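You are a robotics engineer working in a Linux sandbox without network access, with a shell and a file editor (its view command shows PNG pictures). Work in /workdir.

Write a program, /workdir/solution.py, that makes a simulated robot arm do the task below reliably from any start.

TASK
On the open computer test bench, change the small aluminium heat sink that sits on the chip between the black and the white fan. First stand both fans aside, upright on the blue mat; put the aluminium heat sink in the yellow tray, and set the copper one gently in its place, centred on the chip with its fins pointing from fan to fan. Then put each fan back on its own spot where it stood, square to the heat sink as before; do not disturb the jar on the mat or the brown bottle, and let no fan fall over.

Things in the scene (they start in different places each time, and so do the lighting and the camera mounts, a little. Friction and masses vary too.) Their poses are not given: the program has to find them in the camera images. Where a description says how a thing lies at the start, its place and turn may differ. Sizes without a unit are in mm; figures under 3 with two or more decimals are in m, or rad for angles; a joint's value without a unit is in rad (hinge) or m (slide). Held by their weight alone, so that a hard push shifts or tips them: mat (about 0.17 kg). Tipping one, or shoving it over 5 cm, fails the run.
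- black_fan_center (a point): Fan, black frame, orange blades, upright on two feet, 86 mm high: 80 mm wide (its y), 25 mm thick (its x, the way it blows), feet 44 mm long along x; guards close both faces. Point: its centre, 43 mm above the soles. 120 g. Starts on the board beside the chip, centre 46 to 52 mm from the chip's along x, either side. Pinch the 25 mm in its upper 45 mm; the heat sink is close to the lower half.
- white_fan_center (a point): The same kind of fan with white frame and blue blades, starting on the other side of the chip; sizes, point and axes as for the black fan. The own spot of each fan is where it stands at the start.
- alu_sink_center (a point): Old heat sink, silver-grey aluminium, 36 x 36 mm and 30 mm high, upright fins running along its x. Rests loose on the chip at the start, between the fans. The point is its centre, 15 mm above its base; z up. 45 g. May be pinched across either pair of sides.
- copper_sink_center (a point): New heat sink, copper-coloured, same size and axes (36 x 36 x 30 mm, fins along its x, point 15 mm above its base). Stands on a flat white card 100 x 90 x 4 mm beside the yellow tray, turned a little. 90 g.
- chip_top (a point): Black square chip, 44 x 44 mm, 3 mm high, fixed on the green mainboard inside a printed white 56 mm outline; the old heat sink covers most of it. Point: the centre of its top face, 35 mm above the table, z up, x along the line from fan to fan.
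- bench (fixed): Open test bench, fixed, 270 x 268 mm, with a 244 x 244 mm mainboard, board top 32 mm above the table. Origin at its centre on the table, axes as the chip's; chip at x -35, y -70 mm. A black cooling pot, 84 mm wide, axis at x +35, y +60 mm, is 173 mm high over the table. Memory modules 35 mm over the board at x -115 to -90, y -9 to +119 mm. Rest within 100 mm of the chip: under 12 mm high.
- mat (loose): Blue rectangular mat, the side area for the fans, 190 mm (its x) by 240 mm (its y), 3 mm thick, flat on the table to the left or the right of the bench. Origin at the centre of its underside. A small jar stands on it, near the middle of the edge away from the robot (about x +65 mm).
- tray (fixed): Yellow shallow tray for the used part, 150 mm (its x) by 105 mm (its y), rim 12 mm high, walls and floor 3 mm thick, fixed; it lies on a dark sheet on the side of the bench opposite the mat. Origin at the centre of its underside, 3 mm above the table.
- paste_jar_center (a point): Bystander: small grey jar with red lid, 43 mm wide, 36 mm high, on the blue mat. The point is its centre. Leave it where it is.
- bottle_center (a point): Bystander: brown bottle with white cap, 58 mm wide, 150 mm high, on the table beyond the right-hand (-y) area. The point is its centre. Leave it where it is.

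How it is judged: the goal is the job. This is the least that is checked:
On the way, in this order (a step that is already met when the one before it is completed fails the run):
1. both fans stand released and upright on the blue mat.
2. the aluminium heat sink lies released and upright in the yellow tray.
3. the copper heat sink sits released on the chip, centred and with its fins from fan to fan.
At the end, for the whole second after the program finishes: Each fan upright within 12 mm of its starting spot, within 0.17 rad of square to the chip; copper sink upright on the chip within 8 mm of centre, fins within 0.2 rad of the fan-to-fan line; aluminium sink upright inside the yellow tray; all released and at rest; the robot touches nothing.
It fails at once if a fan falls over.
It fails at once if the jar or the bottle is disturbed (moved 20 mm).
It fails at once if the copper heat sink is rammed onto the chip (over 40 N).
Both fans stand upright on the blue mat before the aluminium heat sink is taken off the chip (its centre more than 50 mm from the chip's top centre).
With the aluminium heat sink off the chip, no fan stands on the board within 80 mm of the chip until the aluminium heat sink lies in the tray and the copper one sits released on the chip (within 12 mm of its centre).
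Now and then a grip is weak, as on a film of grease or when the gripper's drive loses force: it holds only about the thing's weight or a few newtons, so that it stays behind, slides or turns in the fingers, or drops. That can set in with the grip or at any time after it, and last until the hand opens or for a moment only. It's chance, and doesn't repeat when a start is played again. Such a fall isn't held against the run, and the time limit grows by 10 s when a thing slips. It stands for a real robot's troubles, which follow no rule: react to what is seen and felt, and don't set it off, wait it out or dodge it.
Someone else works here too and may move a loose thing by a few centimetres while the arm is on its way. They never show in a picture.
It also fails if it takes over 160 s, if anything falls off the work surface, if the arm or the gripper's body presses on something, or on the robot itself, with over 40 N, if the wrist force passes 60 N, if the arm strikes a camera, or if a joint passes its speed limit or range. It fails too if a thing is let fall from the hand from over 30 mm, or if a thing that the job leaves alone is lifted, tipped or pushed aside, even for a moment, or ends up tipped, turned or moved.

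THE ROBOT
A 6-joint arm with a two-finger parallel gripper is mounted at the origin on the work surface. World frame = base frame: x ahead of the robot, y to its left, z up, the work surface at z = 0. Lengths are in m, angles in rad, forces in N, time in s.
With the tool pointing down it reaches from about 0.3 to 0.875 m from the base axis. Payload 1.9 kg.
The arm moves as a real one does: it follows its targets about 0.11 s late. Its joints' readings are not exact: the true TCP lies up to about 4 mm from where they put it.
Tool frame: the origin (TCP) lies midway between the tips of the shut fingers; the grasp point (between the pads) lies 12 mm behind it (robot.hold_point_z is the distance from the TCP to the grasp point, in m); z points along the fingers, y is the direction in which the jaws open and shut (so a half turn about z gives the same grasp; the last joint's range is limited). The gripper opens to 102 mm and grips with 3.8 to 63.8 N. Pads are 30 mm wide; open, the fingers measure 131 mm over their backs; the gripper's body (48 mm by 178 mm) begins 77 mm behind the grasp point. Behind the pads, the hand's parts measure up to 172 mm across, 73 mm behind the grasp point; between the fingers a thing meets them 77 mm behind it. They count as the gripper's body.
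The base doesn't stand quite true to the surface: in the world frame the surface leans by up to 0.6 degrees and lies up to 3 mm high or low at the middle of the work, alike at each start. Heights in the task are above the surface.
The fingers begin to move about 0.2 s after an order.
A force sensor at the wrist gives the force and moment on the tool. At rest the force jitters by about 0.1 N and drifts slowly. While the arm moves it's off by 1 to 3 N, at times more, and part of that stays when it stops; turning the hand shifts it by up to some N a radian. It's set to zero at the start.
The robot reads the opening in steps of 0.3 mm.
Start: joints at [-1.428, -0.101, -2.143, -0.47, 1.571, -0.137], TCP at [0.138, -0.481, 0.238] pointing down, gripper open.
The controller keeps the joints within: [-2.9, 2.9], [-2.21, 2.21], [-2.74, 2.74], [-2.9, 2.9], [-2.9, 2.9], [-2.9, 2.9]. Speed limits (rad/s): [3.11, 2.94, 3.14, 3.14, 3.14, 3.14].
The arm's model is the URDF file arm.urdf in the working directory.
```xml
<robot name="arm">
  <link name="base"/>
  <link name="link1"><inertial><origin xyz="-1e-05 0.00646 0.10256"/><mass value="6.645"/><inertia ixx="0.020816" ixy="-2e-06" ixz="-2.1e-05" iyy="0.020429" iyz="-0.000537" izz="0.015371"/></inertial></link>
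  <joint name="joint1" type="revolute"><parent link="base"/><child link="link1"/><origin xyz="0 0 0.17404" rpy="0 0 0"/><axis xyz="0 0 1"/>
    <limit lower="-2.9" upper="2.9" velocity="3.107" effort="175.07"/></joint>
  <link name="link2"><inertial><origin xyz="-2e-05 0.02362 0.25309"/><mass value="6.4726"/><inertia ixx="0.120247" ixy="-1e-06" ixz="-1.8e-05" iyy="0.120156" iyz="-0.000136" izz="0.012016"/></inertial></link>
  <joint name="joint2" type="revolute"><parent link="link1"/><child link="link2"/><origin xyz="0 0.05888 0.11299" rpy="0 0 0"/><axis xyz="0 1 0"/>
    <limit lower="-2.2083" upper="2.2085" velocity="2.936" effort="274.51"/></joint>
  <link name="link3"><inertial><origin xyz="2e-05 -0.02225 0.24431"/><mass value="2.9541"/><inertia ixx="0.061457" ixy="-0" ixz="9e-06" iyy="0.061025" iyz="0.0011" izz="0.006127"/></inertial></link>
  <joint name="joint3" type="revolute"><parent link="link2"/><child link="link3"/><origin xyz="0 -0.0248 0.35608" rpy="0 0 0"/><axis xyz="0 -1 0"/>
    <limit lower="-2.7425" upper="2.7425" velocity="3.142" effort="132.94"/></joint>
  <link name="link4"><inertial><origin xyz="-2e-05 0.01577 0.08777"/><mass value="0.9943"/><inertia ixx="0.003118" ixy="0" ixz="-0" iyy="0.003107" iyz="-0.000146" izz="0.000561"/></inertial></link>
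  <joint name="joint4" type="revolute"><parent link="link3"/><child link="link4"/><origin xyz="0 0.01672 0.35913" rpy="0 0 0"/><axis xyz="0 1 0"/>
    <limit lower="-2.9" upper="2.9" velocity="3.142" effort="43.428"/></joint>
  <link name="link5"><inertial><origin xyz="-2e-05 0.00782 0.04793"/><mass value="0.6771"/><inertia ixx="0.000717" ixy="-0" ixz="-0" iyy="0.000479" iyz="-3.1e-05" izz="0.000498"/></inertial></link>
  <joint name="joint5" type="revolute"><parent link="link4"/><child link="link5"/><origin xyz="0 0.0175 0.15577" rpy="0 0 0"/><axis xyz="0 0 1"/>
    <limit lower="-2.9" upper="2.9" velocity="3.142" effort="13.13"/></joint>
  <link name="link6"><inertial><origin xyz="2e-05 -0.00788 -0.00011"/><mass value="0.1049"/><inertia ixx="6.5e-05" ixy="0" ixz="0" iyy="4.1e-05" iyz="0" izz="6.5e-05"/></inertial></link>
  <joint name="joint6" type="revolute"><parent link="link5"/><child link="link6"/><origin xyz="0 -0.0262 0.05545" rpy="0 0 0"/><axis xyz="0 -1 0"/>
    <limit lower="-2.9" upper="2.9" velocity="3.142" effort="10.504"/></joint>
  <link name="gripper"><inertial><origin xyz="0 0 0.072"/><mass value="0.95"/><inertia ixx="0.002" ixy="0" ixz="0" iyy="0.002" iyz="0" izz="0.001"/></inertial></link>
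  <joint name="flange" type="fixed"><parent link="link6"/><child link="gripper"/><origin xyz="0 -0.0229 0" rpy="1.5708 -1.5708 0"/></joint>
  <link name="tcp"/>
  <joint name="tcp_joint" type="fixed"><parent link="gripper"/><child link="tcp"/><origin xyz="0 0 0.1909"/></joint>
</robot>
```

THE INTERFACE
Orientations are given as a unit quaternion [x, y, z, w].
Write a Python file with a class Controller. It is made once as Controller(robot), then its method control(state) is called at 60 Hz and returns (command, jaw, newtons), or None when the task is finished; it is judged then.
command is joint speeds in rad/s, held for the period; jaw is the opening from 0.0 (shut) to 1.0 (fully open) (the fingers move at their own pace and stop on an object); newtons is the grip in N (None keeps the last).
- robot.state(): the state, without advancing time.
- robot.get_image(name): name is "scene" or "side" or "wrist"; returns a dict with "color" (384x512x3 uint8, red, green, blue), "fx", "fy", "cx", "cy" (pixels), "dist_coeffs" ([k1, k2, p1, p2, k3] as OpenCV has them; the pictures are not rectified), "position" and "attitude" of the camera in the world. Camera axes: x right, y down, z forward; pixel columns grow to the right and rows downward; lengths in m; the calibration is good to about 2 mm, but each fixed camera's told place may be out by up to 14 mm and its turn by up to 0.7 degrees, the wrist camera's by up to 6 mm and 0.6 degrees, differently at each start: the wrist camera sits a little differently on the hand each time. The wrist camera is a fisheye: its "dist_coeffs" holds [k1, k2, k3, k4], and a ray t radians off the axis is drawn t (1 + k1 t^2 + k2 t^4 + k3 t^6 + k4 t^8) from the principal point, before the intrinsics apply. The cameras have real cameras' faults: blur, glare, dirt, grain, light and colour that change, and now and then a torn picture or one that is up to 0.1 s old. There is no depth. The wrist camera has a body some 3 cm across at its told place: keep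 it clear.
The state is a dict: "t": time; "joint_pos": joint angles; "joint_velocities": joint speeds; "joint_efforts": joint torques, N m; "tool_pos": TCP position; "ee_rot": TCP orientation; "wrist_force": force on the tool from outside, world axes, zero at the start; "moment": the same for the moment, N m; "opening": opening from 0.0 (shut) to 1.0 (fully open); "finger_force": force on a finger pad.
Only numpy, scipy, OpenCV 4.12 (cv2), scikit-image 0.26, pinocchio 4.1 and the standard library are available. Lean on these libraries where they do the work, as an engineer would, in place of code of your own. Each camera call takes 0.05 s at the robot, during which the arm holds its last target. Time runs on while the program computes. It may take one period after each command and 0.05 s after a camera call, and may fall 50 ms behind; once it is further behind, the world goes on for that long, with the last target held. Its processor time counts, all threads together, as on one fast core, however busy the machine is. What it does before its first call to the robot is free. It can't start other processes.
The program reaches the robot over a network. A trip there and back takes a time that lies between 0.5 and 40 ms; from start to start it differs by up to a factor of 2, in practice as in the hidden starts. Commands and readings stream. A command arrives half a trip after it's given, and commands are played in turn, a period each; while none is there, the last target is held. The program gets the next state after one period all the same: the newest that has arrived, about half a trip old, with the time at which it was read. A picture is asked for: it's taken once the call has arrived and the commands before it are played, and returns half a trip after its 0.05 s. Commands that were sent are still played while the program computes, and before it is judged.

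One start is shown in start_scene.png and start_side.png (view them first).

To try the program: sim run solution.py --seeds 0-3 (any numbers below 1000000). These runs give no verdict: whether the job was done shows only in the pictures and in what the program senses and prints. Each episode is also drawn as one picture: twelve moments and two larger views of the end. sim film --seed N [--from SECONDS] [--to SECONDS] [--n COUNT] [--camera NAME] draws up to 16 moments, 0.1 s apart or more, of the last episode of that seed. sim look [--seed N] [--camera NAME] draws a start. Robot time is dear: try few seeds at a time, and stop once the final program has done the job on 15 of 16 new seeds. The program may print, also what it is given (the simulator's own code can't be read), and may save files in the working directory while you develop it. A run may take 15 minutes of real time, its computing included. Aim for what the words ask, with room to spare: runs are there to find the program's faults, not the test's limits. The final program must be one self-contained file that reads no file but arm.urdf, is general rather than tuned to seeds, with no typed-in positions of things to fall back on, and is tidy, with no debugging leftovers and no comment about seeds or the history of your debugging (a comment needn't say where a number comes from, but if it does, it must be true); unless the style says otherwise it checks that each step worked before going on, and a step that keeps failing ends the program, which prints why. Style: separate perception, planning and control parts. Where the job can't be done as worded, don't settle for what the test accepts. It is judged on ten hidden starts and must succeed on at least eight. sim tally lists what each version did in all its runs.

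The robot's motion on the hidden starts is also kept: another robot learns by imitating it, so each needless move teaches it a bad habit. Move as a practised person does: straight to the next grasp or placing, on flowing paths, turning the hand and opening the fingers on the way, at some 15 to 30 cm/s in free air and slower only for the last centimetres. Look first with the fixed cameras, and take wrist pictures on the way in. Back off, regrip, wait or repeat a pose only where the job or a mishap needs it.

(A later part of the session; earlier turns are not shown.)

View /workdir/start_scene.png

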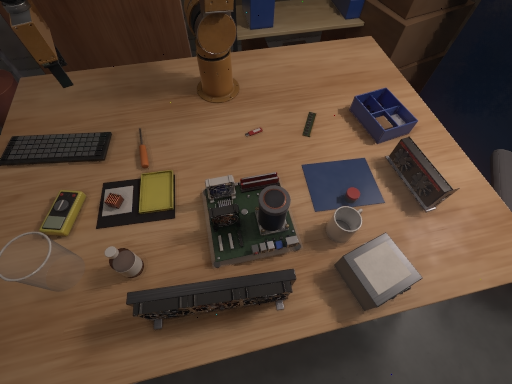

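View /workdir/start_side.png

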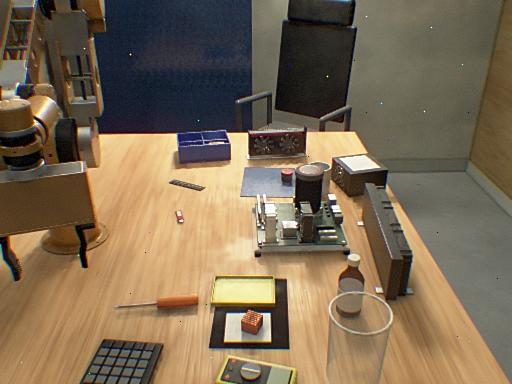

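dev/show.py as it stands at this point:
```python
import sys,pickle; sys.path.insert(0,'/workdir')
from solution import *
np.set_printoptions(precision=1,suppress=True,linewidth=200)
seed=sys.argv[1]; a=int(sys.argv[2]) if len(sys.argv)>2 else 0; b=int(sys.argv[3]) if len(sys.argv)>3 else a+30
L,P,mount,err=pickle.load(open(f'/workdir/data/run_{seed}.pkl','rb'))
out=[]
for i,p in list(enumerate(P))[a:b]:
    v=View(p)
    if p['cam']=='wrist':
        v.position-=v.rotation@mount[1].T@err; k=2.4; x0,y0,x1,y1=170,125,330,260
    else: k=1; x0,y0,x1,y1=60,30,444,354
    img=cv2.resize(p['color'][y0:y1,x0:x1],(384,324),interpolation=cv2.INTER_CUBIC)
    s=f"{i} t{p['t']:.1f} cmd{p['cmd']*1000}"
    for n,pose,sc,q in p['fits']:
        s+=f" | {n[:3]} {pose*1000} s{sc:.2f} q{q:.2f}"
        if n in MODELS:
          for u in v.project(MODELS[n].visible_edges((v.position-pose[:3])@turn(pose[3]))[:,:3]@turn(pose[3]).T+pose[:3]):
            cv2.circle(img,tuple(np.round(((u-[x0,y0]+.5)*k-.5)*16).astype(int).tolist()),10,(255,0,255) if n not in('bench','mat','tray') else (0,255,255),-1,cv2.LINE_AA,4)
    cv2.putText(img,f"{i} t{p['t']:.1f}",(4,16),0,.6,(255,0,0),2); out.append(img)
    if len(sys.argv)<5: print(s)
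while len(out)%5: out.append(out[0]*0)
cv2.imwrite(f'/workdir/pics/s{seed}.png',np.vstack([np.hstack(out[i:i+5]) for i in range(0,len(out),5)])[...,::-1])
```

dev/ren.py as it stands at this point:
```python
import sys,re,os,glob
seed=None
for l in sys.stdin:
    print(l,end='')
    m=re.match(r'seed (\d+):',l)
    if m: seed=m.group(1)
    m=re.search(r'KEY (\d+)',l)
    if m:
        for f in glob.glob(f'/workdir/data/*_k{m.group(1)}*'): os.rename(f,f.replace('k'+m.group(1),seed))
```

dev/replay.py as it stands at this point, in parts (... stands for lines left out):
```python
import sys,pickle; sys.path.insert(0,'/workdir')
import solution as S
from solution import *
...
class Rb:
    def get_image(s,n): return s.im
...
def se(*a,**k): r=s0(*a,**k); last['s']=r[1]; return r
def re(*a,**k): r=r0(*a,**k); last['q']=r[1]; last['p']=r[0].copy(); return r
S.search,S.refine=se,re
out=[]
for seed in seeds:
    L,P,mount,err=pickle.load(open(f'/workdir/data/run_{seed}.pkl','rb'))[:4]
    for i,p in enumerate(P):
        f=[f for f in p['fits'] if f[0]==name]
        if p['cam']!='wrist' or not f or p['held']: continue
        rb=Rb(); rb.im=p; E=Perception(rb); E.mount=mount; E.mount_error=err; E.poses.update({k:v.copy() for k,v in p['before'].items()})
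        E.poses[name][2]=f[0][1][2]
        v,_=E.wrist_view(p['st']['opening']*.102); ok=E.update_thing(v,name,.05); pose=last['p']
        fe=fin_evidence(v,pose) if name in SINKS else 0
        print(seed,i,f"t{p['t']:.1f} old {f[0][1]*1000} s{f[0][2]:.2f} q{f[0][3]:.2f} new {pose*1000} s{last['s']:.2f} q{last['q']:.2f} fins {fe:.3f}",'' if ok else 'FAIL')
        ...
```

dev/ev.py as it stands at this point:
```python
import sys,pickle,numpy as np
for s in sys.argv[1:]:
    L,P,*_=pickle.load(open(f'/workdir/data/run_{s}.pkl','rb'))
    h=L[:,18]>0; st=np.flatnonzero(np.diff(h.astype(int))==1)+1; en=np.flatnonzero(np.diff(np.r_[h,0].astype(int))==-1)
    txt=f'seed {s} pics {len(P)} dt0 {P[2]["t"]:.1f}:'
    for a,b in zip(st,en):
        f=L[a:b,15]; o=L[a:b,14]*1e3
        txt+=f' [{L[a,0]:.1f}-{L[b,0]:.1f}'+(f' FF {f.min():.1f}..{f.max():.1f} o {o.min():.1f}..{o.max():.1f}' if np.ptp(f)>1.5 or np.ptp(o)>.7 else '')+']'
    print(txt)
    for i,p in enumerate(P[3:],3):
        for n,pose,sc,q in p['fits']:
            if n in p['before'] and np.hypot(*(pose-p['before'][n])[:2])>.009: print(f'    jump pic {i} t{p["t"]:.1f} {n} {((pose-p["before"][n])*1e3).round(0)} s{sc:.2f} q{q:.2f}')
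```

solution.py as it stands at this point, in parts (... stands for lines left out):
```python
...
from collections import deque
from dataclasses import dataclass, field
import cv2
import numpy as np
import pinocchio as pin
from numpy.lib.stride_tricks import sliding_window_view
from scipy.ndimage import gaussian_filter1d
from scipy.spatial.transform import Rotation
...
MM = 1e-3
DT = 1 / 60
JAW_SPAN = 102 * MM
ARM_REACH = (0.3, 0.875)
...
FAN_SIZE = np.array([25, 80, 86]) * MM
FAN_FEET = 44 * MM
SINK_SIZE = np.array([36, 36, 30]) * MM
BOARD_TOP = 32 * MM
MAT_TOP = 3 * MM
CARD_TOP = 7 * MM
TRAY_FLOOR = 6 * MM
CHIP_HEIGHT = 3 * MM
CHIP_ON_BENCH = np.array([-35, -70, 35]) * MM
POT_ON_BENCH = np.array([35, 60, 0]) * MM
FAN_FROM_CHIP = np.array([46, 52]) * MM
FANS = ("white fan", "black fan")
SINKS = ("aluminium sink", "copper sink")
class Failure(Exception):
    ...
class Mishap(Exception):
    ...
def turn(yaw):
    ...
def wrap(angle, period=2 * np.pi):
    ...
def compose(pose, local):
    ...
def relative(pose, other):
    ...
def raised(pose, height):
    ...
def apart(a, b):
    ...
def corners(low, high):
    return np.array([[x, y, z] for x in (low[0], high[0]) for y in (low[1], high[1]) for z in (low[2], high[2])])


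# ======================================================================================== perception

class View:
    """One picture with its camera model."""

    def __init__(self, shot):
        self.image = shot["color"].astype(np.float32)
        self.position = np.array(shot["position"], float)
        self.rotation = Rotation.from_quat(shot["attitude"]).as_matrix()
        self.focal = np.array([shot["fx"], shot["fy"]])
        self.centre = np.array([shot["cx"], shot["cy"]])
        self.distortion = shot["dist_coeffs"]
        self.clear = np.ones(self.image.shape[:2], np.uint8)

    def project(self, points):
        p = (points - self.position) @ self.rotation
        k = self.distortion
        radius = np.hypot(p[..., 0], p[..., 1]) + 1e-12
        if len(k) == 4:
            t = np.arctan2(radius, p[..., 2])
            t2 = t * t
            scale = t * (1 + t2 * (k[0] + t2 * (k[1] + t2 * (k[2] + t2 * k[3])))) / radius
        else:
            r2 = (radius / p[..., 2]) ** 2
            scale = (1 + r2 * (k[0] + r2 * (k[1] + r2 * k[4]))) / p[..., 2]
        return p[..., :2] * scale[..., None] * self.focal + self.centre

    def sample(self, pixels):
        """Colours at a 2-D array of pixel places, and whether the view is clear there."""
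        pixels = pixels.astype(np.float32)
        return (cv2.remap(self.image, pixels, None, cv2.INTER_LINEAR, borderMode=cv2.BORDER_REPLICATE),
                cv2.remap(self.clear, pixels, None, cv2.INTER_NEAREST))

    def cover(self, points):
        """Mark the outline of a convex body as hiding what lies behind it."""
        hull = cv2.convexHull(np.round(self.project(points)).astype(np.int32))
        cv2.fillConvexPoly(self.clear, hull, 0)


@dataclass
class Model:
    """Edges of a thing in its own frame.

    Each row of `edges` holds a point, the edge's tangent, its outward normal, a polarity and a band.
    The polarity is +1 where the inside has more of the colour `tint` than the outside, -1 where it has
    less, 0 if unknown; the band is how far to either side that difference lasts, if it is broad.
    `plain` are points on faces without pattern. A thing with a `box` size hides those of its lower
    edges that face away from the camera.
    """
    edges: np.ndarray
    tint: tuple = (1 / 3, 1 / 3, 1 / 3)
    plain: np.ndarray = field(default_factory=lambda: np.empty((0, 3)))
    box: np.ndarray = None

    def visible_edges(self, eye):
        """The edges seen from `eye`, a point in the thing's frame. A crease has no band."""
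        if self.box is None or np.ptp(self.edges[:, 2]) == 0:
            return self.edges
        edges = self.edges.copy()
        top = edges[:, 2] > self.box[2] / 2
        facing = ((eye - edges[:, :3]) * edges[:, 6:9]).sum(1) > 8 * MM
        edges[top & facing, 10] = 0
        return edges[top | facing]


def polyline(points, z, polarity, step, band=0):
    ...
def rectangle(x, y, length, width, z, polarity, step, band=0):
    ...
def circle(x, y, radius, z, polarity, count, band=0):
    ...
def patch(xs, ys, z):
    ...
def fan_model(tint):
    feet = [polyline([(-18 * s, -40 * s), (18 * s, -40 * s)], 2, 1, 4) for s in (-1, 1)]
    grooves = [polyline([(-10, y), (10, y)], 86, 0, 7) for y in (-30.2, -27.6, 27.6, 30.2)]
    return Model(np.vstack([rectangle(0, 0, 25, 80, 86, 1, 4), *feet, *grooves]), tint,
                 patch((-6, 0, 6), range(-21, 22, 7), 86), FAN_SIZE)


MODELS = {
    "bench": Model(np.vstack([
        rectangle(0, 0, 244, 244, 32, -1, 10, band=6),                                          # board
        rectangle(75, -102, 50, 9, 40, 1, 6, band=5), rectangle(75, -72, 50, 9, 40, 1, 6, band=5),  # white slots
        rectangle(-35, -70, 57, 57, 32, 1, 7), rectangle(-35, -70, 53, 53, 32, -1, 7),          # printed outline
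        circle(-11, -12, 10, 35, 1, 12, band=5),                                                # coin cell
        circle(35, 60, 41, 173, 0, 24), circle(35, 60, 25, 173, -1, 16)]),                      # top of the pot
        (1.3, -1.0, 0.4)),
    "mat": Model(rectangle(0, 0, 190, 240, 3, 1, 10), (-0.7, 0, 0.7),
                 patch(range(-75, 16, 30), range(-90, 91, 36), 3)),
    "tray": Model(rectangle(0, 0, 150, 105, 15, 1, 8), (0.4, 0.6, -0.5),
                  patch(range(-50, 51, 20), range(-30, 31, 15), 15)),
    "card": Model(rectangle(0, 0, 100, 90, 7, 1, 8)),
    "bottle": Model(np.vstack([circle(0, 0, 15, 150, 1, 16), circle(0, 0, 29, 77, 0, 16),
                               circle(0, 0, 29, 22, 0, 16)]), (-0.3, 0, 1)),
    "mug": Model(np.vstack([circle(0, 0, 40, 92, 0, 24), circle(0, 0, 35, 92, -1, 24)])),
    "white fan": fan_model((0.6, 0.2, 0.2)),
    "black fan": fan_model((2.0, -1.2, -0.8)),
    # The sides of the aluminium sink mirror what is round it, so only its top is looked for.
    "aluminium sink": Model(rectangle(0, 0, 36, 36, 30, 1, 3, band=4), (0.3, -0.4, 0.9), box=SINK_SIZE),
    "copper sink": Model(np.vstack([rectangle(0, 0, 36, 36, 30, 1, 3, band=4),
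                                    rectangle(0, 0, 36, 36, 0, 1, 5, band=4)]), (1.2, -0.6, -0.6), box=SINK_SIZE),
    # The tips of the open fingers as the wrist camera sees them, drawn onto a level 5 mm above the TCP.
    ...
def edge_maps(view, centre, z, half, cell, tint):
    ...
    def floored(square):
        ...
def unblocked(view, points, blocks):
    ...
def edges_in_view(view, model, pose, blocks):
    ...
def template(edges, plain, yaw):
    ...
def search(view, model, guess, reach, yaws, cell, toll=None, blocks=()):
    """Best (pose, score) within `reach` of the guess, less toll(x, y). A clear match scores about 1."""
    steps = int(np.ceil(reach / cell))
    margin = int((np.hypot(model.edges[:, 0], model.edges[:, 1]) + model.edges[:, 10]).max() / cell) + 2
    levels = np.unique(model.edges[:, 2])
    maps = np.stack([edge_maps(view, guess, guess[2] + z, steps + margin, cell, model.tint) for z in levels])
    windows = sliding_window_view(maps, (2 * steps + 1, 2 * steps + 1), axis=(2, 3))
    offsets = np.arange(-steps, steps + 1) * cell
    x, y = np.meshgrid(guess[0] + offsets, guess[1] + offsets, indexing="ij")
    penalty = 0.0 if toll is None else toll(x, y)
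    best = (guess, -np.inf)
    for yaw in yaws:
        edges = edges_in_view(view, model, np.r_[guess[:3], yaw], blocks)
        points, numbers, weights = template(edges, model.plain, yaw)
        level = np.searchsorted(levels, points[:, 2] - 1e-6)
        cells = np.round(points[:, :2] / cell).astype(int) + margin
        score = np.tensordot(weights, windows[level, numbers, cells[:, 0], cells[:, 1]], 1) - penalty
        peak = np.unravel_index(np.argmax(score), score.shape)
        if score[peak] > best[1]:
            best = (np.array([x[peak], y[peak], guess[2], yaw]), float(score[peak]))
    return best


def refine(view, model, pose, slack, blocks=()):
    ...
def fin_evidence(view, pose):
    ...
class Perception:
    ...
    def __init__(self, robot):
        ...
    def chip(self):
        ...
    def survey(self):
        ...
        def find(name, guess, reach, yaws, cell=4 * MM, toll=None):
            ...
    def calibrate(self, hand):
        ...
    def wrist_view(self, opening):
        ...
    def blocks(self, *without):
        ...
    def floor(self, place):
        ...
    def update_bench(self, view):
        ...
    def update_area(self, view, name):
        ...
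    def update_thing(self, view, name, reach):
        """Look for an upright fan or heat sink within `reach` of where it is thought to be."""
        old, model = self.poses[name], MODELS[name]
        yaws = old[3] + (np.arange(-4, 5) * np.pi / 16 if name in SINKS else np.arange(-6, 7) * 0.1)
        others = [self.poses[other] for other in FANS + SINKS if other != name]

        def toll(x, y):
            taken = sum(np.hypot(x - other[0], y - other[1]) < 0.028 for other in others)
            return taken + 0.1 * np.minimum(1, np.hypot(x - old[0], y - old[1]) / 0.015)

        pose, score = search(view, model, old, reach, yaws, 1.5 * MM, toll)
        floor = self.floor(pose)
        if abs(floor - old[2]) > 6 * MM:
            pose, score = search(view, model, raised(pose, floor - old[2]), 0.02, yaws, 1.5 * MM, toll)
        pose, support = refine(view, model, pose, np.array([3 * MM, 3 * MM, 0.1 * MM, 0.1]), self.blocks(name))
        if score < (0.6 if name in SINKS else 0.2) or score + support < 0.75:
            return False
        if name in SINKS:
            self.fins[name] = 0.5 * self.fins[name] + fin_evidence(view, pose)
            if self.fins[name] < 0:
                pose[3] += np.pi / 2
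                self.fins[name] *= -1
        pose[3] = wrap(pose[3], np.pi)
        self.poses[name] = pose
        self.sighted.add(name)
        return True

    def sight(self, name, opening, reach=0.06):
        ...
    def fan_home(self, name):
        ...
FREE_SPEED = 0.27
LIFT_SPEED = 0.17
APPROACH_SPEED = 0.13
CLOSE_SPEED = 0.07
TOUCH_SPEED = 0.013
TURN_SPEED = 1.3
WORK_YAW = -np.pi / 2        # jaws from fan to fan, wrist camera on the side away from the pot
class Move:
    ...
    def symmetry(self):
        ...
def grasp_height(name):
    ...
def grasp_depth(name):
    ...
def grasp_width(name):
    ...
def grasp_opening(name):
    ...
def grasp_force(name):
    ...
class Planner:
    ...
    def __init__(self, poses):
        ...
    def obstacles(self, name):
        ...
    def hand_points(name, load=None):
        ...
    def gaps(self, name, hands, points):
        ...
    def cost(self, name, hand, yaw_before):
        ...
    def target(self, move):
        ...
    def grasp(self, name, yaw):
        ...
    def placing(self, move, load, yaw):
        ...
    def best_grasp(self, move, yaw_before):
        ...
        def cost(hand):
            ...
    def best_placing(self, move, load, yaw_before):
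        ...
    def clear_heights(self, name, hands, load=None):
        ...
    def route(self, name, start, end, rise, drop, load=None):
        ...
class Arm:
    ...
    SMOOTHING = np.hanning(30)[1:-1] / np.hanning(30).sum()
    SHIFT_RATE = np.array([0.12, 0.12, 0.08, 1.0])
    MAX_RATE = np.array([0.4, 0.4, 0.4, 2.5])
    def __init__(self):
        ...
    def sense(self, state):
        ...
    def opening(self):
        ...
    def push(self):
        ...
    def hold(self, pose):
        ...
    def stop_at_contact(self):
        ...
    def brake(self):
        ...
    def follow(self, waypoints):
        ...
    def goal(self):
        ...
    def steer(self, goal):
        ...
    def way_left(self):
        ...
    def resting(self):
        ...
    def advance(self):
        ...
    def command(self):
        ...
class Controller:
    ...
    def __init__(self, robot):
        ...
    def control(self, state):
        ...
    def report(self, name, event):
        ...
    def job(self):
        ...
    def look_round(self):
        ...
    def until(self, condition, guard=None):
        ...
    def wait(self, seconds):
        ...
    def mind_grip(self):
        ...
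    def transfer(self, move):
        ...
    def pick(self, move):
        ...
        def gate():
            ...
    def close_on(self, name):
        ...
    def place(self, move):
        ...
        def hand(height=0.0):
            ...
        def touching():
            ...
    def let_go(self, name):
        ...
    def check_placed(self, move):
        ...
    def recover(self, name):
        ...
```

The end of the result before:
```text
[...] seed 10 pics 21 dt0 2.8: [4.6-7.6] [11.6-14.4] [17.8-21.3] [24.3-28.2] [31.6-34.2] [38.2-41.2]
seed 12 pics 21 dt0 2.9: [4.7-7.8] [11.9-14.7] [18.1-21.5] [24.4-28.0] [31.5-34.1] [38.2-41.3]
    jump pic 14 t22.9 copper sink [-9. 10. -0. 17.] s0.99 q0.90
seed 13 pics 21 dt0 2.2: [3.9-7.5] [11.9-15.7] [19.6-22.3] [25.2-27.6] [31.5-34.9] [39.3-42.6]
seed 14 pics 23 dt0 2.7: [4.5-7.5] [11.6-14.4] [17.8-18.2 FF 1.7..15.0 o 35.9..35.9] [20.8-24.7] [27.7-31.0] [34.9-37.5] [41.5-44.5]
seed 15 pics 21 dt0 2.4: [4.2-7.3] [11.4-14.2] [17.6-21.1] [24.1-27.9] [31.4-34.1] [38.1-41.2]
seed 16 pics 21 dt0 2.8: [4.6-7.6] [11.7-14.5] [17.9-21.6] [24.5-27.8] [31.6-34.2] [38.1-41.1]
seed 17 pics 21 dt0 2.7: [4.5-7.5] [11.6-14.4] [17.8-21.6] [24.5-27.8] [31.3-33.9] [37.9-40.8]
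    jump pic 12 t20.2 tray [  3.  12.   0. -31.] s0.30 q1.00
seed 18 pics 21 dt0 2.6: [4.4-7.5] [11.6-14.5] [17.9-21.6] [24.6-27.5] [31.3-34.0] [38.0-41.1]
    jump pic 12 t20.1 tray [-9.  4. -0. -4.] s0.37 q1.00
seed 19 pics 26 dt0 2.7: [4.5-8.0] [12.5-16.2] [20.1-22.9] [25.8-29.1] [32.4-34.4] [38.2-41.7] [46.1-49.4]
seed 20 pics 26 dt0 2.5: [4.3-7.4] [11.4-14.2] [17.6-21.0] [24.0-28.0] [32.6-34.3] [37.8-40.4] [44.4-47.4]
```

```bash
cd /workdir; for s in 19 20 14 6; do python dev/show.py $s $([ $s = 14 ] && echo 14 19 || echo 13 18); done; python -c "
import cv2,numpy as np
cv2.imwrite('pics/p.png',np.vstack([cv2.imread(f'pics/s{n}.png') for n in(19,20,14,6)]))"
```

View /workdir/pics/p.png

```text
13 t23.6 cmd[  453.4  -259.4    63.6 -1625.2] | alu [ 453.8 -259.6   10.7  -64.1] s1.19 q1.00
14 t24.3 cmd[  449.   -357.9   115.8 -1122.6] | cop [ 447.7 -385.1   11.7  581. ] s1.31 q0.65
15 t24.6 cmd[ 447.7 -384.4   87.4 -990.3] | cop [  449.7  -388.8    11.7 -1006.9] s1.07 q0.56
16 t29.8 cmd[ 587.7  -32.    92.9 -123.8] | ben [ 632.    33.8    3.2 -120.9] s0.83 q0.73 | cop [ 582.6  -31.7   39.7 -142.1] s1.18 q0.89
17 t30.2 cmd[ 587.7  -32.   129.8 -123.8] | ben [ 632.8   33.8    3.4 -123.3] s0.79 q0.79 | cop [ 582.5  -31.7   39.7 -147.7] s1.18 q0.96
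13 t21.8 cmd[  503.3   302.7    63.4 -1522.5] | alu [503.5 302.4  10.6  49.2] s0.95 q0.83
14 t22.5 cmd[  531.7   391.9   116.  -1395.7] | cop [534.9 422.4  11.6 211.8] s1.06 q0.69
15 t22.8 cmd[  537.3   421.2    86.6 -1358.3] | cop [  536.8   416.9    11.6 -1383.5] s1.13 q0.73
16 t28.8 cmd[506.1  -4.7  88.9  25.9] | ben [539.4  64.8   2.6  25. ] s0.75 q0.67 | cop [501.1  -5.1  39.4  30.9] s1.04 q0.95
17 t29.2 cmd[506.1  -4.7 125.8  25.9] | ben [539.   65.    2.1  21.8] s0.79 q0.70 | cop [500.2  -5.2  39.3  28.5] s1.09 q0.85
14 t23.3 cmd[  514.7   354.     87.8 -1577.8] | tra [524.8 370.    5.2 -17.4] s0.31 q0.97
15 t25.5 cmd[  514.8   370.2    63.  -1588.2] | alu [515.1 369.8  11.2  -2.6] s0.74 q0.85
16 t26.2 cmd[  505.3   268.6   116.7 -1666.4] | cop [504.  240.3  12.2 -98.8] s1.33 q0.58
17 t26.5 cmd[  503.6   240.5    86.5 -1676.3] | cop [ 503.3  238.3   12.2 1436. ] s1.09 q0.56
18 t31.7 cmd[617.8 -63.6  95.1 127.4] | ben [644.   10.3   4.3 126.4] s0.84 q0.70 | cop [  614.    -64.5    40.1 -3033.8] s1.11 q0.84
13 t24.0 cmd[  481.6  -168.2    63.  -1632.9] | alu [ 482.2 -169.9   10.5  -59.1] s0.98 q0.94
14 t24.7 cmd[  469.2  -260.7   115.5 -1952.5] | cop [ 460.5 -291.9   11.5 -518.8] s0.92 q0.88
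15 t25.0 cmd[  462.6  -290.4    85.6 -2072.1] | cop [ 461.8 -290.7   11.5 1053.5] s0.97 q0.78
16 t30.6 cmd[613.4 -13.2  88.9 -16.5] | ben [649.2  55.5   2.5 -20.3] s0.79 q0.71 | cop [  613.1   -14.4    39.5 -3171.7] s1.11 q0.75
17 t32.5 cmd[  547.2   320.    137.3 -1540.7] | bla [547.5 318.8   7.5  47.6] s0.42 q0.85
```

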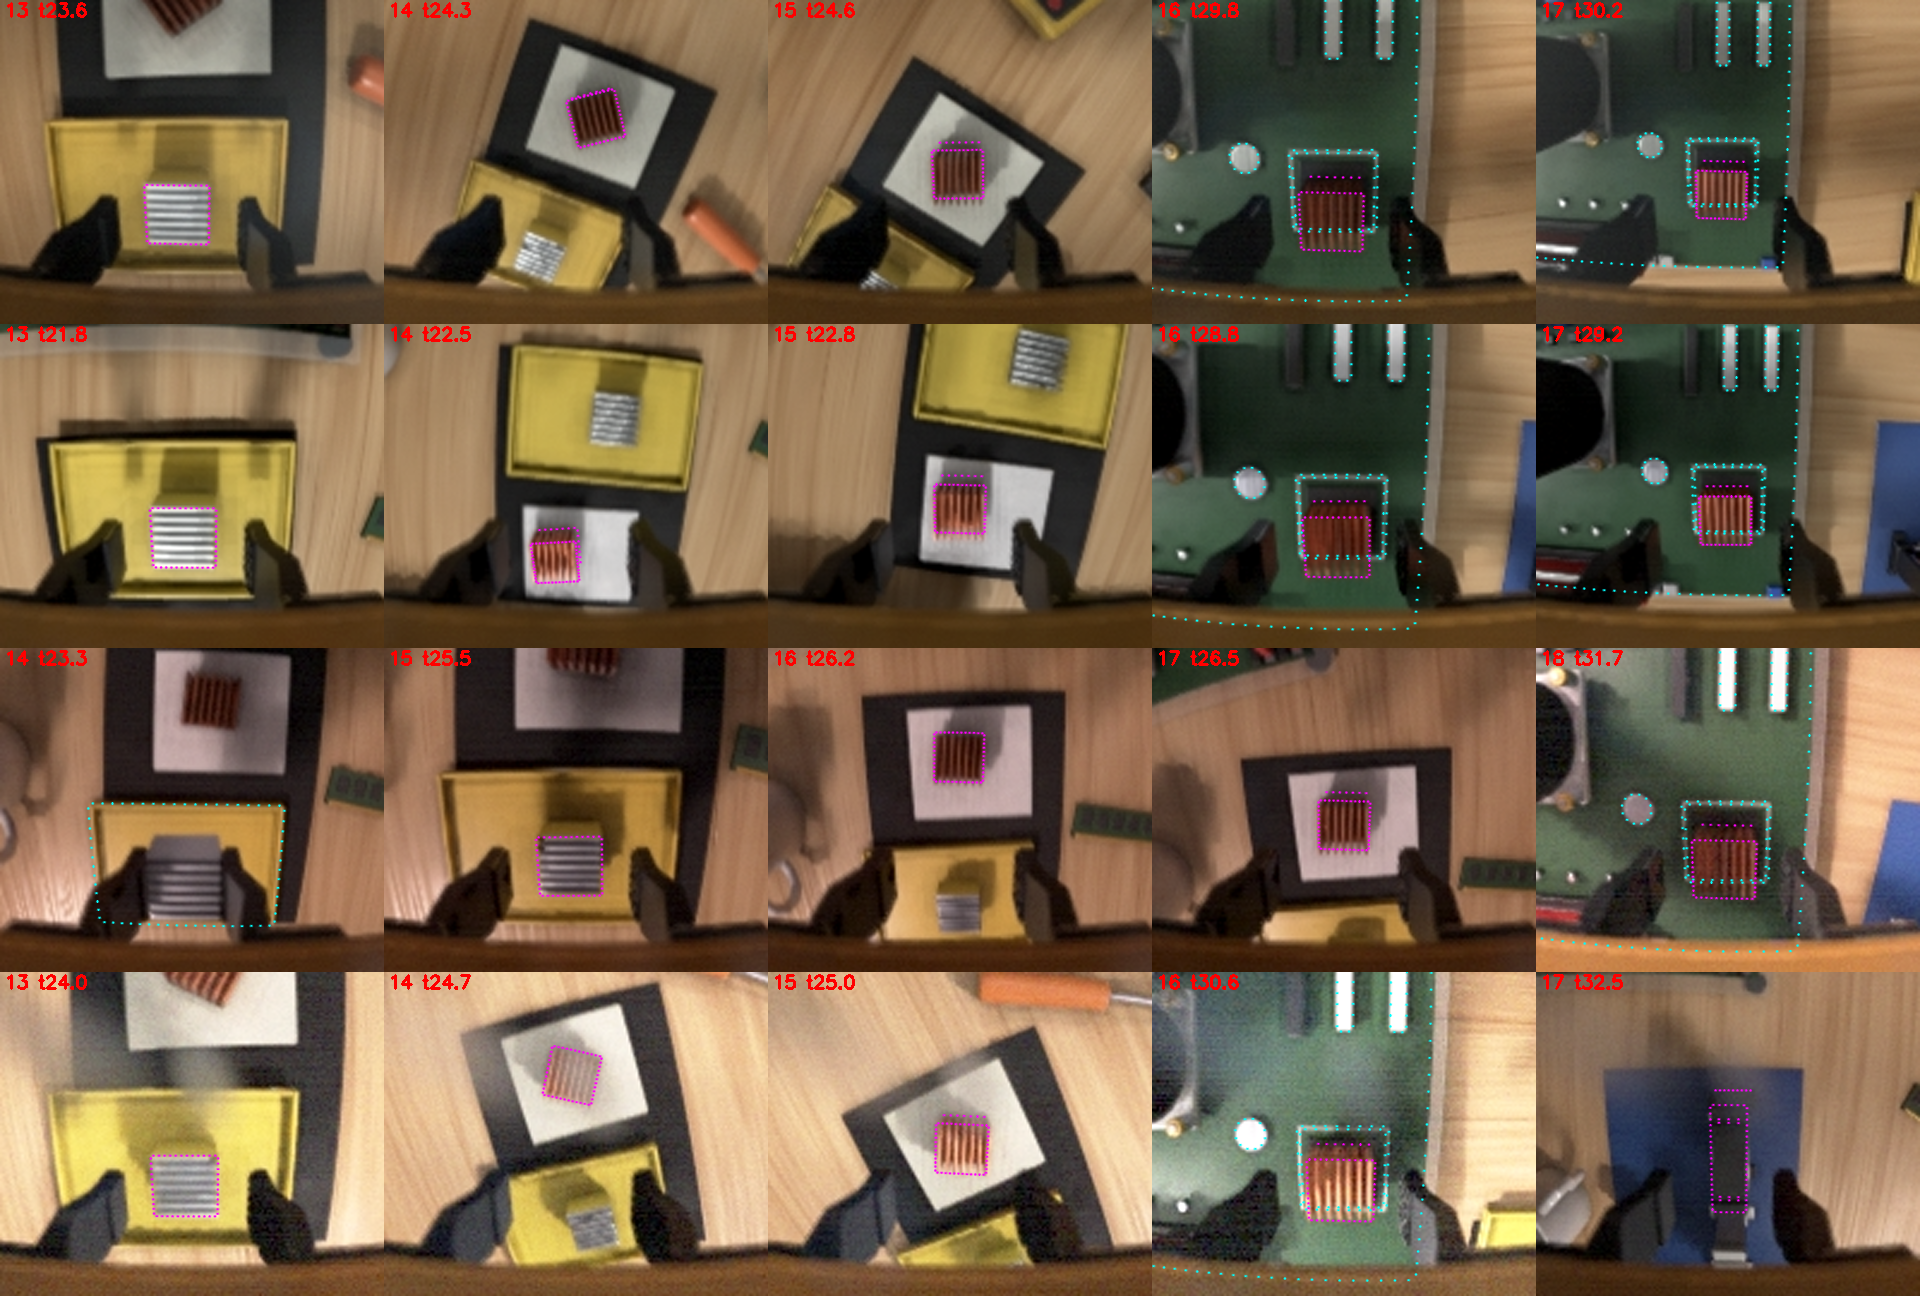

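```bash
cd /workdir; python - <<'E'
s=open('solution.py').read()
def R(a,b):
    global s
    assert s.count(a)==1,(s.count(a),a); s=s.replace(a,b)
def S(a,b,new):
    global s
    i=s.index(a); j=s.index(b,i) if b else len(s); s=s[:i]+new+s[j:]
R('''    edges that face away from the camera.
    """''','''    edges that face away from the camera, but shows the edges in `through` to one that looks along its x.
    """''')
R('''    box: np.ndarray = None

''','''    box: np.ndarray = None
    through: np.ndarray = field(default_factory=lambda: np.empty((0, 11)))

''')
R('''        return edges[top | facing]
''','''        rays = eye - self.through[:, :3]
        open_view = (abs(rays[:, 1]) < 0.11 * rays[:, 2]) & ((rays * self.through[:, 6:9]).sum(1) < -0.02)
        return np.vstack([edges[top | facing], self.through[open_view]])
''')
S('    "copper sink": Model(','    # The tips','''    "copper sink": copper_model(),
''')
R('''MODELS = {''','''def copper_model():
    outline = [rectangle(0, 0, 36, 36, 30, 1, 3, band=4), rectangle(0, 0, 36, 36, 0, 1, 5, band=4)]
    slot_ends = [polyline([(18 * s, -16 * s), (18 * s, 16 * s)], 5, 1, 2.5, band=4) for s in (-1, 1)]
    return Model(np.vstack(outline), (1.2, -0.6, -0.6), box=SINK_SIZE, through=np.vstack(slot_ends))


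MODELS = {''')
R("levels = np.unique(model.edges[:, 2])","levels = np.union1d(model.edges[:, 2], model.through[:, 2])")
S('        pose, score = search(view, model, old, reach, yaws, 1.5','        pose[3] = wrap(pose[3], np.pi)','''        def fit(guess, reach, yaws):
            pose, score = search(view, model, guess, reach, yaws, 1.5 * MM, toll)
            pose, support = refine(view, model, pose, np.array([3 * MM, 3 * MM, 0.1 * MM, 0.1]), self.blocks(name))
            return pose, score > (0.6 if name in SINKS else 0.2) and score + support > 0.75

        pose, found = fit(old, reach, yaws)
        step = self.floor(pose) - old[2]
        if abs(step) > 6 * MM:
            pose, found = fit(raised(pose, step), 0.02, yaws)
        if not found:
            return False
        if name in SINKS:
            self.fins[name] = 0.5 * self.fins[name] + fin_evidence(view, pose)
            if self.fins[name] < 0:
                self.fins[name] *= -1
                pose[3] += np.pi / 2
                pose, _ = fit(pose, 9 * MM, [pose[3]])
''')
open('solution.py','w').write(s)
s=open('dev/replay.py').read()
s=s.replace("E.poses[name][2]=f[0][1][2]","E.poses[name][2]=f[0][1][2]; E.floor=lambda q:f[0][1][2]").replace("        print(seed,i,","        if only and i not in only: continue\n        print(seed,i,").replace("out=[]\n","out=[]\nimport os\nonly=eval(os.environ.get('ONLY','None'))\n")
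open('dev/replay.py','w').write(s)
E
ONLY='range(19)' python dev/replay.py cop 2 6 10 12 13 14 15 16 17 18 19 20
python - <<'E'
import pickle,numpy as np
np.set_printoptions(precision=1,suppress=True,linewidth=200)
for s,a in ((6,29.9),(10,28.2)):
    L=pickle.load(open(f'/workdir/data/run_{s}.pkl','rb'))[0]
    m=(L[:,0]>a-1)&(L[:,0]<a+.2); print(L[m][::2,10]); print(L[m][::2,7]*1e3); print(L[m][::4,15])
for s in (6,14,16,18):
    L=pickle.load(open(f'/workdir/data/run_{s}.pkl','rb'))[0]
    v=np.abs(L[4:,19:25]-L[:-4,19:25])/np.maximum(L[4:,0]-L[:-4,0],.03)[:,None]; print(s,v.max(0),L[v.max(1).argmax(),0])
E
```

View /workdir/pics/r_cop.png

```text
2 14 t25.0 old [ 490.1 -276.    10.8 -171.4] s1.06 q0.93 new [ 490.1 -276.    10.8 -171.4] s1.06 q0.93 fins 0.020 
2 15 t25.3 old [ 490.4 -274.9   10.8 -194.9] s1.28 q0.80 new [ 490.4 -274.9   10.8 -194.9] s1.29 q0.80 fins 0.106 
2 16 t29.9 old [539.5 -45.   38.7 -98.6] s1.16 q0.89 new [539.5 -45.   38.7 -98.7] s1.15 q0.89 fins 0.127 
6 14 t24.7 old [ 460.5 -291.9   11.5 -518.8] s0.92 q0.88 new [ 460.8 -291.8   11.5 1040.9] s1.00 q0.64 fins 0.044 
6 15 t25.0 old [ 461.8 -290.7   11.5 1053.5] s0.97 q0.78 new [ 462.1 -290.3   11.5 1049.9] s0.90 q0.79 fins 0.143 
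6 16 t30.6 old [  613.1   -14.4    39.5 -3171.7] s1.11 q0.75 new [  612.7   -14.1    39.5 -3141.3] s0.92 q0.71 fins 0.186 
10 14 t22.7 old [ 395.4  410.8   11.9 -846.6] s1.10 q0.61 new [395.4 410.8  11.9 722.2] s1.05 q0.60 fins 0.019 
10 15 t23.1 old [394.  414.1  11.9 686.6] s1.29 q0.76 new [394.  414.1  11.9 686.6] s1.28 q0.76 fins 0.104 
10 16 t28.9 old [604.1 -33.2  39.8 -57.2] s1.22 q0.85 new [604.1 -33.2  39.8 -57.1] s1.25 q0.85 fins 0.158 
12 14 t22.9 old [ 561.4  414.2   11.7 -238.9] s0.99 q0.90 new [ 561.4  414.2   11.7 -238.9] s0.98 q0.90 fins 0.025 
12 15 t23.2 old [ 561.5  417.7   11.7 -249.1] s1.30 q0.76 new [ 561.5  417.7   11.7 -249.8] s1.30 q0.76 fins 0.071 
12 16 t28.7 old [618.6  -1.5  39.7 -67.9] s1.29 q0.93 new [618.8  -1.5  39.7 -71.1] s1.31 q0.93 fins 0.112 
13 14 t23.7 old [ 496.1 -266.    10.7  115.9] s1.26 q1.00 new [ 496.1 -266.    10.7  115.8] s1.25 q1.00 fins 0.022 
13 15 t24.0 old [ 495.6 -261.8   10.7  106.2] s1.36 q0.75 new [ 495.6 -261.8   10.7  106.1] s1.35 q0.75 fins 0.115 
13 16 t28.3 old [ 476.8 -114.8   38.7  -64.3] s1.28 q1.00 new [ 476.8 -114.8   38.7  -64.2] s1.28 q1.00 fins 0.124 
14 16 t26.2 old [504.  240.3  12.2 -98.8] s1.33 q0.58 new [ 504.2  242.1   12.2 1460.5] s1.28 q0.72 fins 0.122 
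14 17 t26.5 old [ 503.3  238.3   12.2 1436. ] s1.09 q0.56 new [ 503.9  242.    12.2 1444.7] s1.09 q0.87 fins 0.123 
14 18 t31.7 old [  614.    -64.5    40.1 -3033.8] s1.11 q0.84 new [  614.1   -64.5    40.1 -3032.8] s0.97 q0.83 fins 0.106 
15 14 t22.6 old [471.7 425.4  12.4  16.5] s1.07 q0.81 new [471.7 425.4  12.4  17.1] s1.06 q0.81 fins 0.022 
15 15 t22.9 old [471.4 427.5  12.4   3. ] s1.23 q0.96 new [471.4 427.5  12.4   3. ] s1.23 q0.96 fins 0.095 
15 16 t28.6 old [ 499.   -62.9   40.4 -121.3] s1.28 q1.00 new [ 499.   -62.9   40.4 -120.7] s1.29 q1.00 fins 0.145 
16 14 t23.0 old [491.5 319.9  11.1 542.8] s1.31 q0.71 new [ 491.4  320.4   11.1 2120.4] s1.25 q0.62 fins 0.171 
16 15 t23.3 old [  490.7   321.5    11.1 -1028.6] s1.12 q0.98 new [  490.7   321.7    11.1 -1018.3] s1.10 q0.97 fins 0.098 
16 16 t28.5 old [497.   47.   39.  -55.5] s1.18 q0.84 new [496.9  47.   39.  -57.9] s1.05 q0.74 fins 0.132 
17 14 t22.9 old [586.  313.9  11.  123.8] s1.37 q0.75 new [586.3 314.   11.  127.3] s1.34 q0.67 fins 0.045 
17 15 t23.3 old [586.5 313.7  11.  140.3] s1.38 q0.78 new [586.5 313.7  11.  140.3] s1.37 q0.78 fins 0.089 
17 16 t28.6 old [577.5  -8.   39.  -50.1] s1.23 q0.60 new [577.5  -8.   39.  -49.8] s1.25 q0.60 fins 0.169 
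18 14 t23.1 old [458.7 250.4  12.  678.9] s1.25 q0.75 new [ 458.6  250.6   12.  2250.9] s1.18 q0.59 fins 0.172 
18 15 t23.4 old [ 457.7  252.3   12.  -926.4] s1.05 q0.93 new [ 457.7  252.3   11.9 -925.8] s0.99 q0.90 fins 0.129 
18 16 t28.2 old [592.3 -58.6  39.8 -54.4] s1.07 q0.58 new [590.9 -58.5  39.8 -65.5] s0.91 q0.49 fins 0.013 
19 14 t24.3 old [ 447.7 -385.1   11.7  581. ] s1.31 q0.65 new [ 447.2 -384.5   11.7 2144.9] s1.31 q0.72 fins 0.134 
19 15 t24.6 old [  449.7  -388.8    11.7 -1006.9] s1.07 q0.56 new [  447.   -384.5    11.7 -1013.1] s1.06 q0.81 fins 0.074 
19 16 t29.8 old [ 582.6  -31.7   39.7 -142.1] s1.18 q0.89 new [ 582.7  -31.8   39.7 -136.3] s1.07 q0.89 fins 0.111 
19 17 t30.2 old [ 582.5  -31.7   39.7 -147.7] s1.18 q0.96 new [ 582.4  -31.7   39.7 -148.7] s0.98 q0.93 fins 0.167 
19 18 t30.2 old [ 582.5  -31.6   39.7 -142.4] s1.17 q0.98 new [ 582.6  -31.6   39.6 -148.9] s0.96 q0.94 fins 0.170 
20 14 t22.5 old [534.9 422.4  11.6 211.8] s1.06 q0.69 new [ 534.8  422.5   11.6 1771.5] s0.95 q0.67 fins 0.087 
20 15 t22.8 old [  536.8   416.9    11.6 -1383.5] s1.13 q0.73 new [  537.4   422.3    11.6 -1274. ] s1.04 q0.55 fins 0.056 
20 16 t28.8 old [501.1  -5.1  39.4  30.9] s1.04 q0.95 new [501.1  -5.1  39.4  32.1] s0.99 q0.94 fins 0.050 
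20 17 t29.2 old [500.2  -5.2  39.3  28.5] s1.09 q0.85 new [500.2  -5.2  39.3  27.8] s0.95 q0.87 fins 0.163 
20 18 t29.2 old [500.1  -5.2  39.2  16.4] s1.10 q0.82 new [500.3  -6.3  39.2  47.7] s0.95 q0.84 fins 0.160 
[-1.8 -1.6 -1.3 -1.6 -1.9 -1.8 -1.7 -2.  -1.6 -1.3 -1.  -1.1 -1.  -1.2 -1.1 -0.7 -0.5 -0.4 -0.1  1.2  1.6  1.4  1.4  1.4  1.4  1.9  1.6  1.6  1.6  1.6  1.9  1.  -0.  -0.8 -1.  -1.3]
[66.9 64.9 62.8 60.7 58.8 57.1 55.7 54.6 53.7 53.1 52.8 52.5 52.2 51.9 51.6 51.2 50.8 50.3 49.8 49.3 49.  48.6 48.1 47.7 47.2 46.7 46.2 45.8 45.3 44.9 44.6 44.4 44.3 44.4 44.4 44.5]
[15. 15. 15. 15. 15. 15. 15. 15. 15. 15. 15. 15. 15. 15. 15. 15. 15. 15.]
[-0.2 -1.7 -0.9 -0.3 -0.8 -1.2 -2.2 -0.8 -1.  -0.7 -0.5 -0.7 -0.9 -0.7 -0.6 -0.8  2.   1.5  2.   1.7  1.8  1.   1.   1.3  1.6  1.4  1.4  1.1  1.6  1.9  1.8  1.9  0.3 -0.  -0.9 -1. ]
[68.  65.9 63.8 61.7 59.8 58.  56.5 55.2 54.3 53.7 53.2 52.9 52.6 52.4 52.1 51.7 51.4 51.1 50.6 50.2 49.7 49.2 48.7 48.2 47.6 47.1 46.6 46.2 45.7 45.3 45.  44.7 44.7 44.7 44.7 44.7]
[15. 15. 15. 15. 15. 15. 15. 15. 15. 15. 15. 15. 15. 15. 15. 15. 15. 15.]
6 [0.6 0.5 0.5 0.6 0.  1.7] 31.7667
14 [0.6 0.6 0.5 0.6 0.  1.6] 29.1667
16 [0.7 0.7 0.6 0.9 0.  1.5] 25.9667
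18 [0.6 0.6 0.3 0.5 0.  1.7] 22.9667
```

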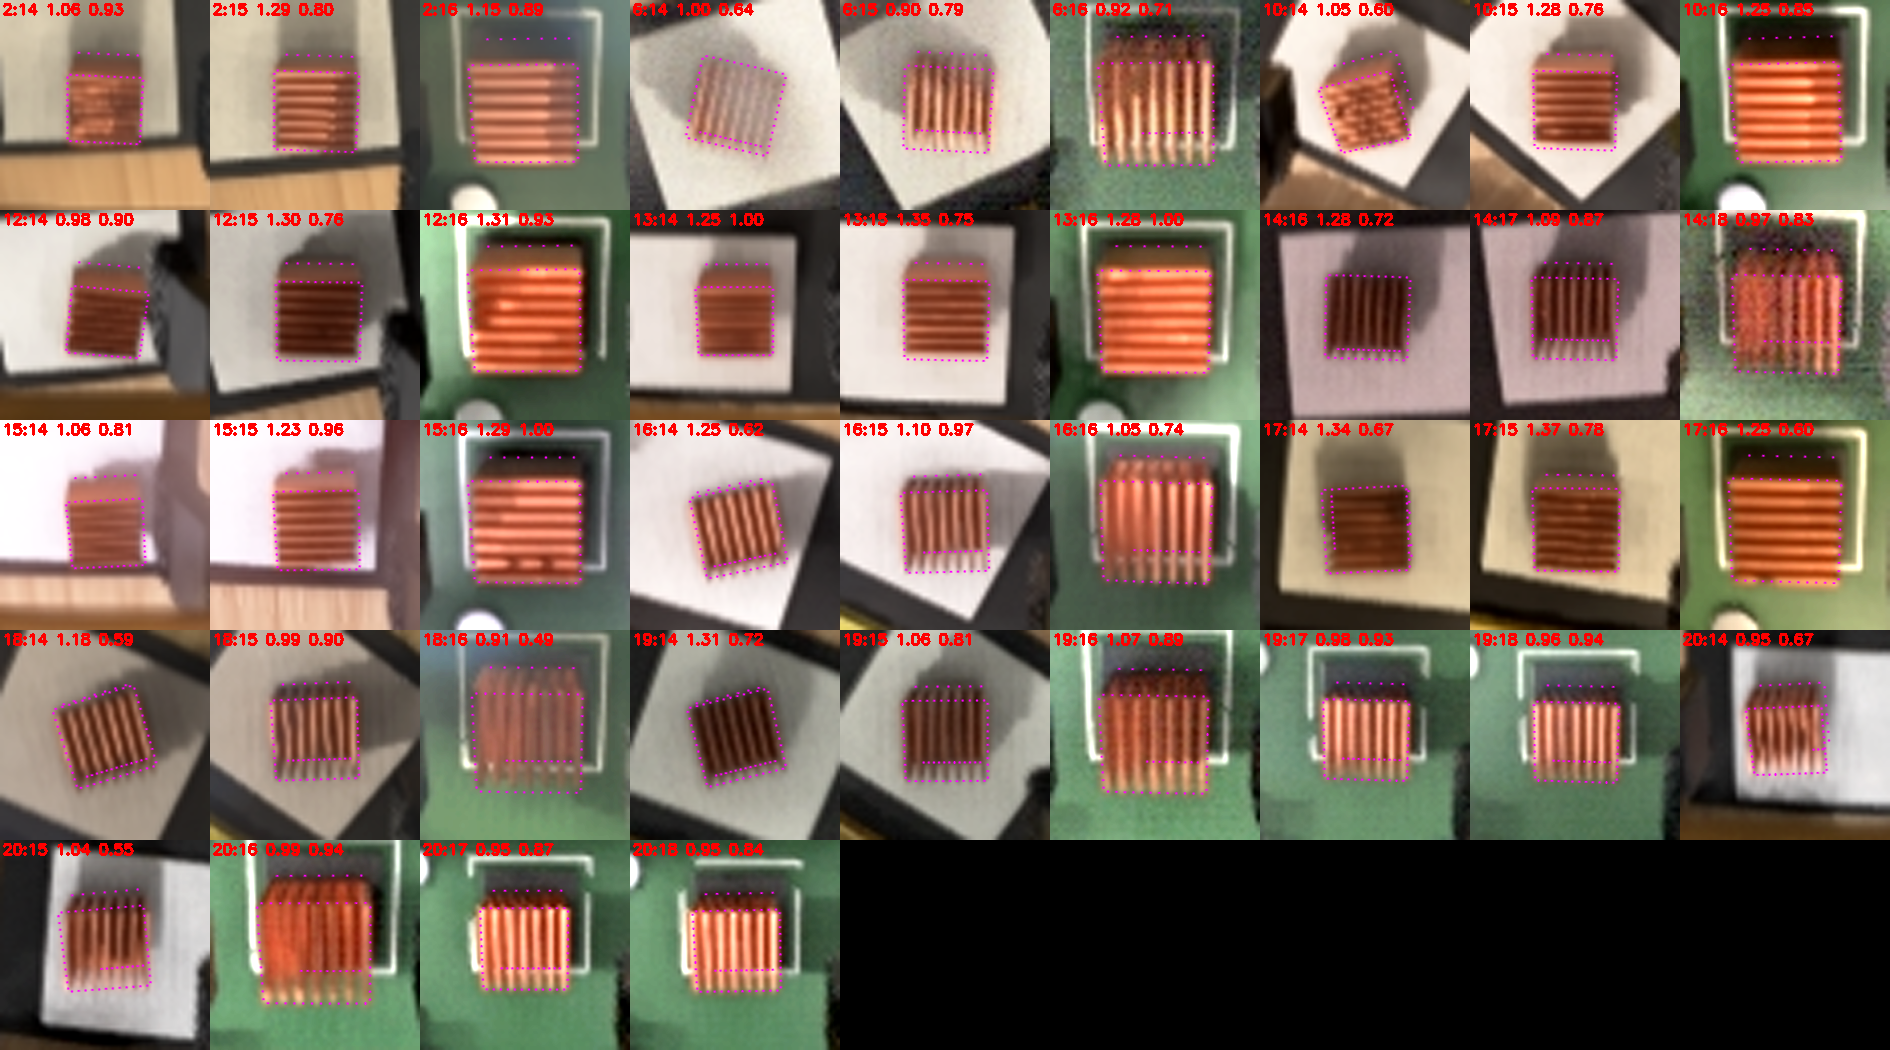

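```bash
cd /workdir; sed -i 's|np.arange(-4, 5) \* np.pi / 16 if|np.arange(-6, 7) * np.pi / 24 if|' solution.py
cat > dev/inj.txt <<'E'

_Logged = Controller
class Controller(_Logged):
    t0=None; fired=False; moved=set()
    def pick(s, move):
        k=(move.name,move.area)
        if MOVE and k not in s.moved and (move.name=='copper sink' or move.name in FANS and move.area=='bench'):
            s.moved.add(k); a=np.random.default_rng(int(s.key)+len(s.moved)).uniform(0,6.28)
            s.poses[move.name]=s.poses[move.name]+[.04*np.cos(a),.04*np.sin(a),0,.2]; print('belief moved',move.name,round(a,1))
        yield from super().pick(move)
    def control(s, st):
        c=super().control(st)
        if c is None or not DROP: return c
        name,delay=DROP[int(s.key)%len(DROP)]
        if s.held==name and s.t0 is None: s.t0=st['t']
        if s.t0 and not s.fired and st['t']>s.t0+delay:
            if s.held is None: s.fired=True; print('dropped',name,delay,s.arm.pose.round(3))
            else: c=(c[0],.6,c[2]); 
        if s.t0 and s.held==name and not s.fired and st['opening']*.102>.04:
            s.fired=True; print('dropped',name,delay,st['tool_pos'].round(3)); s.shut=True
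        return c
E
cat > dev/inj.sh <<'E'
cd /workdir; (cat solution.py dev/harness.txt; echo "MOVE=$2; DROP=$3"; cat dev/inj.txt) > dev/injected.py; sim run dev/injected.py --seeds $1 | python dev/ren.py | grep -v -e KEY -e printed: | sed "s/peaks (.*): //"
E
bash dev/inj.sh 30-31 True None; bash dev/inj.sh 32-35 False "[('aluminium sink',.3),('copper sink',.35),('aluminium sink',.8),('copper sink',.8)]"
```

```text
seed 30: ran (48.32 s, 0.21 s of it while the program computed)
  {'wrist_N': 11.69, 'joint_speed': 0.27}
    belief moved copper sink 0.9
    belief moved black fan 6.0
    belief moved white fan 3.9
    Done.
    whi z-0.5 e-0.2-0.6 -0.01 | bla z-1.1 e-1.1+3.4 +0.02 | alu z+0.1 e+0.6-1.0 +0.01 | cop z+0.0 e+0.3+0.7 +0.00 | bla z+1.7 e-1.4-0.3 +0.00 | whi z+1.1 e+0.1+0.2 +0.01
    homes {'whi': [-47.5, -0.6], 'bla': [46.8, -2.2]}
    end at 47.0
seed 31: ran (50.88 s, 0.27 s of it while the program computed)
  {'wrist_N': 14.01, 'joint_speed': 0.3}
    belief moved copper sink 4.9
    belief moved white fan 0.7
    belief moved black fan 4.3
    41.8 s, black fan: the wrist camera does not show it
    Done.
    bla z-0.0 e-0.8-3.9 +0.00 | whi z-1.1 e-0.1-1.1 +0.00 | alu z+1.8 e+0.1+0.3 -0.01 | cop z-0.5 e+0.0+0.1 +0.01 | whi z+1.8 e-0.0+0.2 -0.01 | bla z+1.2 e-1.0+0.4 -0.00
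    homes {'bla': [-48.8, -3.0], 'whi': [48.5, -2.8]}
    end at 49.6
seed 30 drawn, picture: /workdir/pics/film_55_30.png
seed 31 drawn, picture: /workdir/pics/film_55_31.png
2 run
seed 32: ran (28.85 s, 0.23 s of it while the program computed)
  {'wrist_N': 10.98, 'joint_speed': 0.55}
    25.5 s, copper sink: the grip is weak, squeezing harder
    dropped copper sink 0.8 [0.447 0.187 0.136]
    25.9 s, copper sink: it slipped from the fingers
    Stopping: the copper sink is not to be seen standing upright
    bla z+1.8 e-0.3+0.2 -0.01 | whi z+0.3 e-0.1-0.7 -0.00 | alu z-0.3 e+0.1+0.0 -0.00
    homes {'bla': [-51.0, 1.8], 'whi': [47.8, -3.9]}
    end at 27.3
seed 33: ran (28.64 s, 0.24 s of it while the program computed)
  {'wrist_N': 12.58, 'joint_speed': 0.27}
    18.4 s, aluminium sink: the grip is weak, squeezing harder
    25.3 s, copper sink: the grip is weak, squeezing harder
    dropped copper sink 0.35 [0.407 0.294 0.07 ]
    25.8 s, copper sink: it slipped from the fingers
    Stopping: the copper sink is not to be seen standing upright
    bla z+1.3 e-0.1+0.2 -0.01 | whi z+0.1 e-0.1-1.3 -0.00 | alu z+2.0 e-0.2+0.1 -0.01
    homes {'bla': [-49.6, -0.7], 'whi': [50.9, -1.0]}
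    end at 27.1
seed 34: ran (36.1 s, 0.21 s of it while the program computed)
  {'wrist_N': 9.66, 'joint_speed': 0.46}
    19.1 s, aluminium sink: the grip is weak, squeezing harder
    dropped aluminium sink 0.8 [0.602 0.095 0.198]
    19.5 s, aluminium sink: it slipped from the fingers
    25.2 s, aluminium sink: the fingers did not close firmly on it
    29.1 s, aluminium sink: the fingers did not close firmly on it
    32.0 s, aluminium sink: the fingers did not close firmly on it
    34.8 s, aluminium sink: the fingers did not close firmly on it
    Stopping: the aluminium sink could not be moved to the tray: the fingers did not close firmly on it
    bla z+1.2 e-0.1-3.2 +0.00 | whi z+0.1 e-0.3-0.2 +0.01
    homes {'bla': [-48.1, -0.4], 'whi': [51.7, -4.0]}
    end at 34.8
seed 35: ran (35.9 s, 0.26 s of it while the program computed)
  {'wrist_N': 10.92, 'joint_speed': 0.44}
    20.8 s, aluminium sink: the grip is weak, squeezing harder
    dropped aluminium sink 0.3 [ 0.493 -0.109  0.087]
    21.2 s, aluminium sink: it slipped from the fingers
    25.8 s, aluminium sink: the fingers did not close firmly on it
    28.7 s, aluminium sink: the fingers did not close firmly on it
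    31.6 s, aluminium sink: the fingers did not close firmly on it
    34.6 s, aluminium sink: the fingers did not close firmly on it
    Stopping: the aluminium sink could not be moved to the tray: the fingers did not close firmly on it
    bla z-0.7 e-0.5+0.4 +0.01 | whi z-1.3 e-0.7+0.1 +0.01
    homes {'bla': [-48.0, -2.9], 'whi': [46.0, -1.2]}
    end at 34.6
seed 32 drawn, picture: /workdir/pics/film_59_32.png
seed 33 drawn, picture: /workdir/pics/film_59_33.png
seed 34 drawn, picture: /workdir/pics/film_59_34.png
seed 35 drawn, picture: /workdir/pics/film_59_35.png
4 run
```

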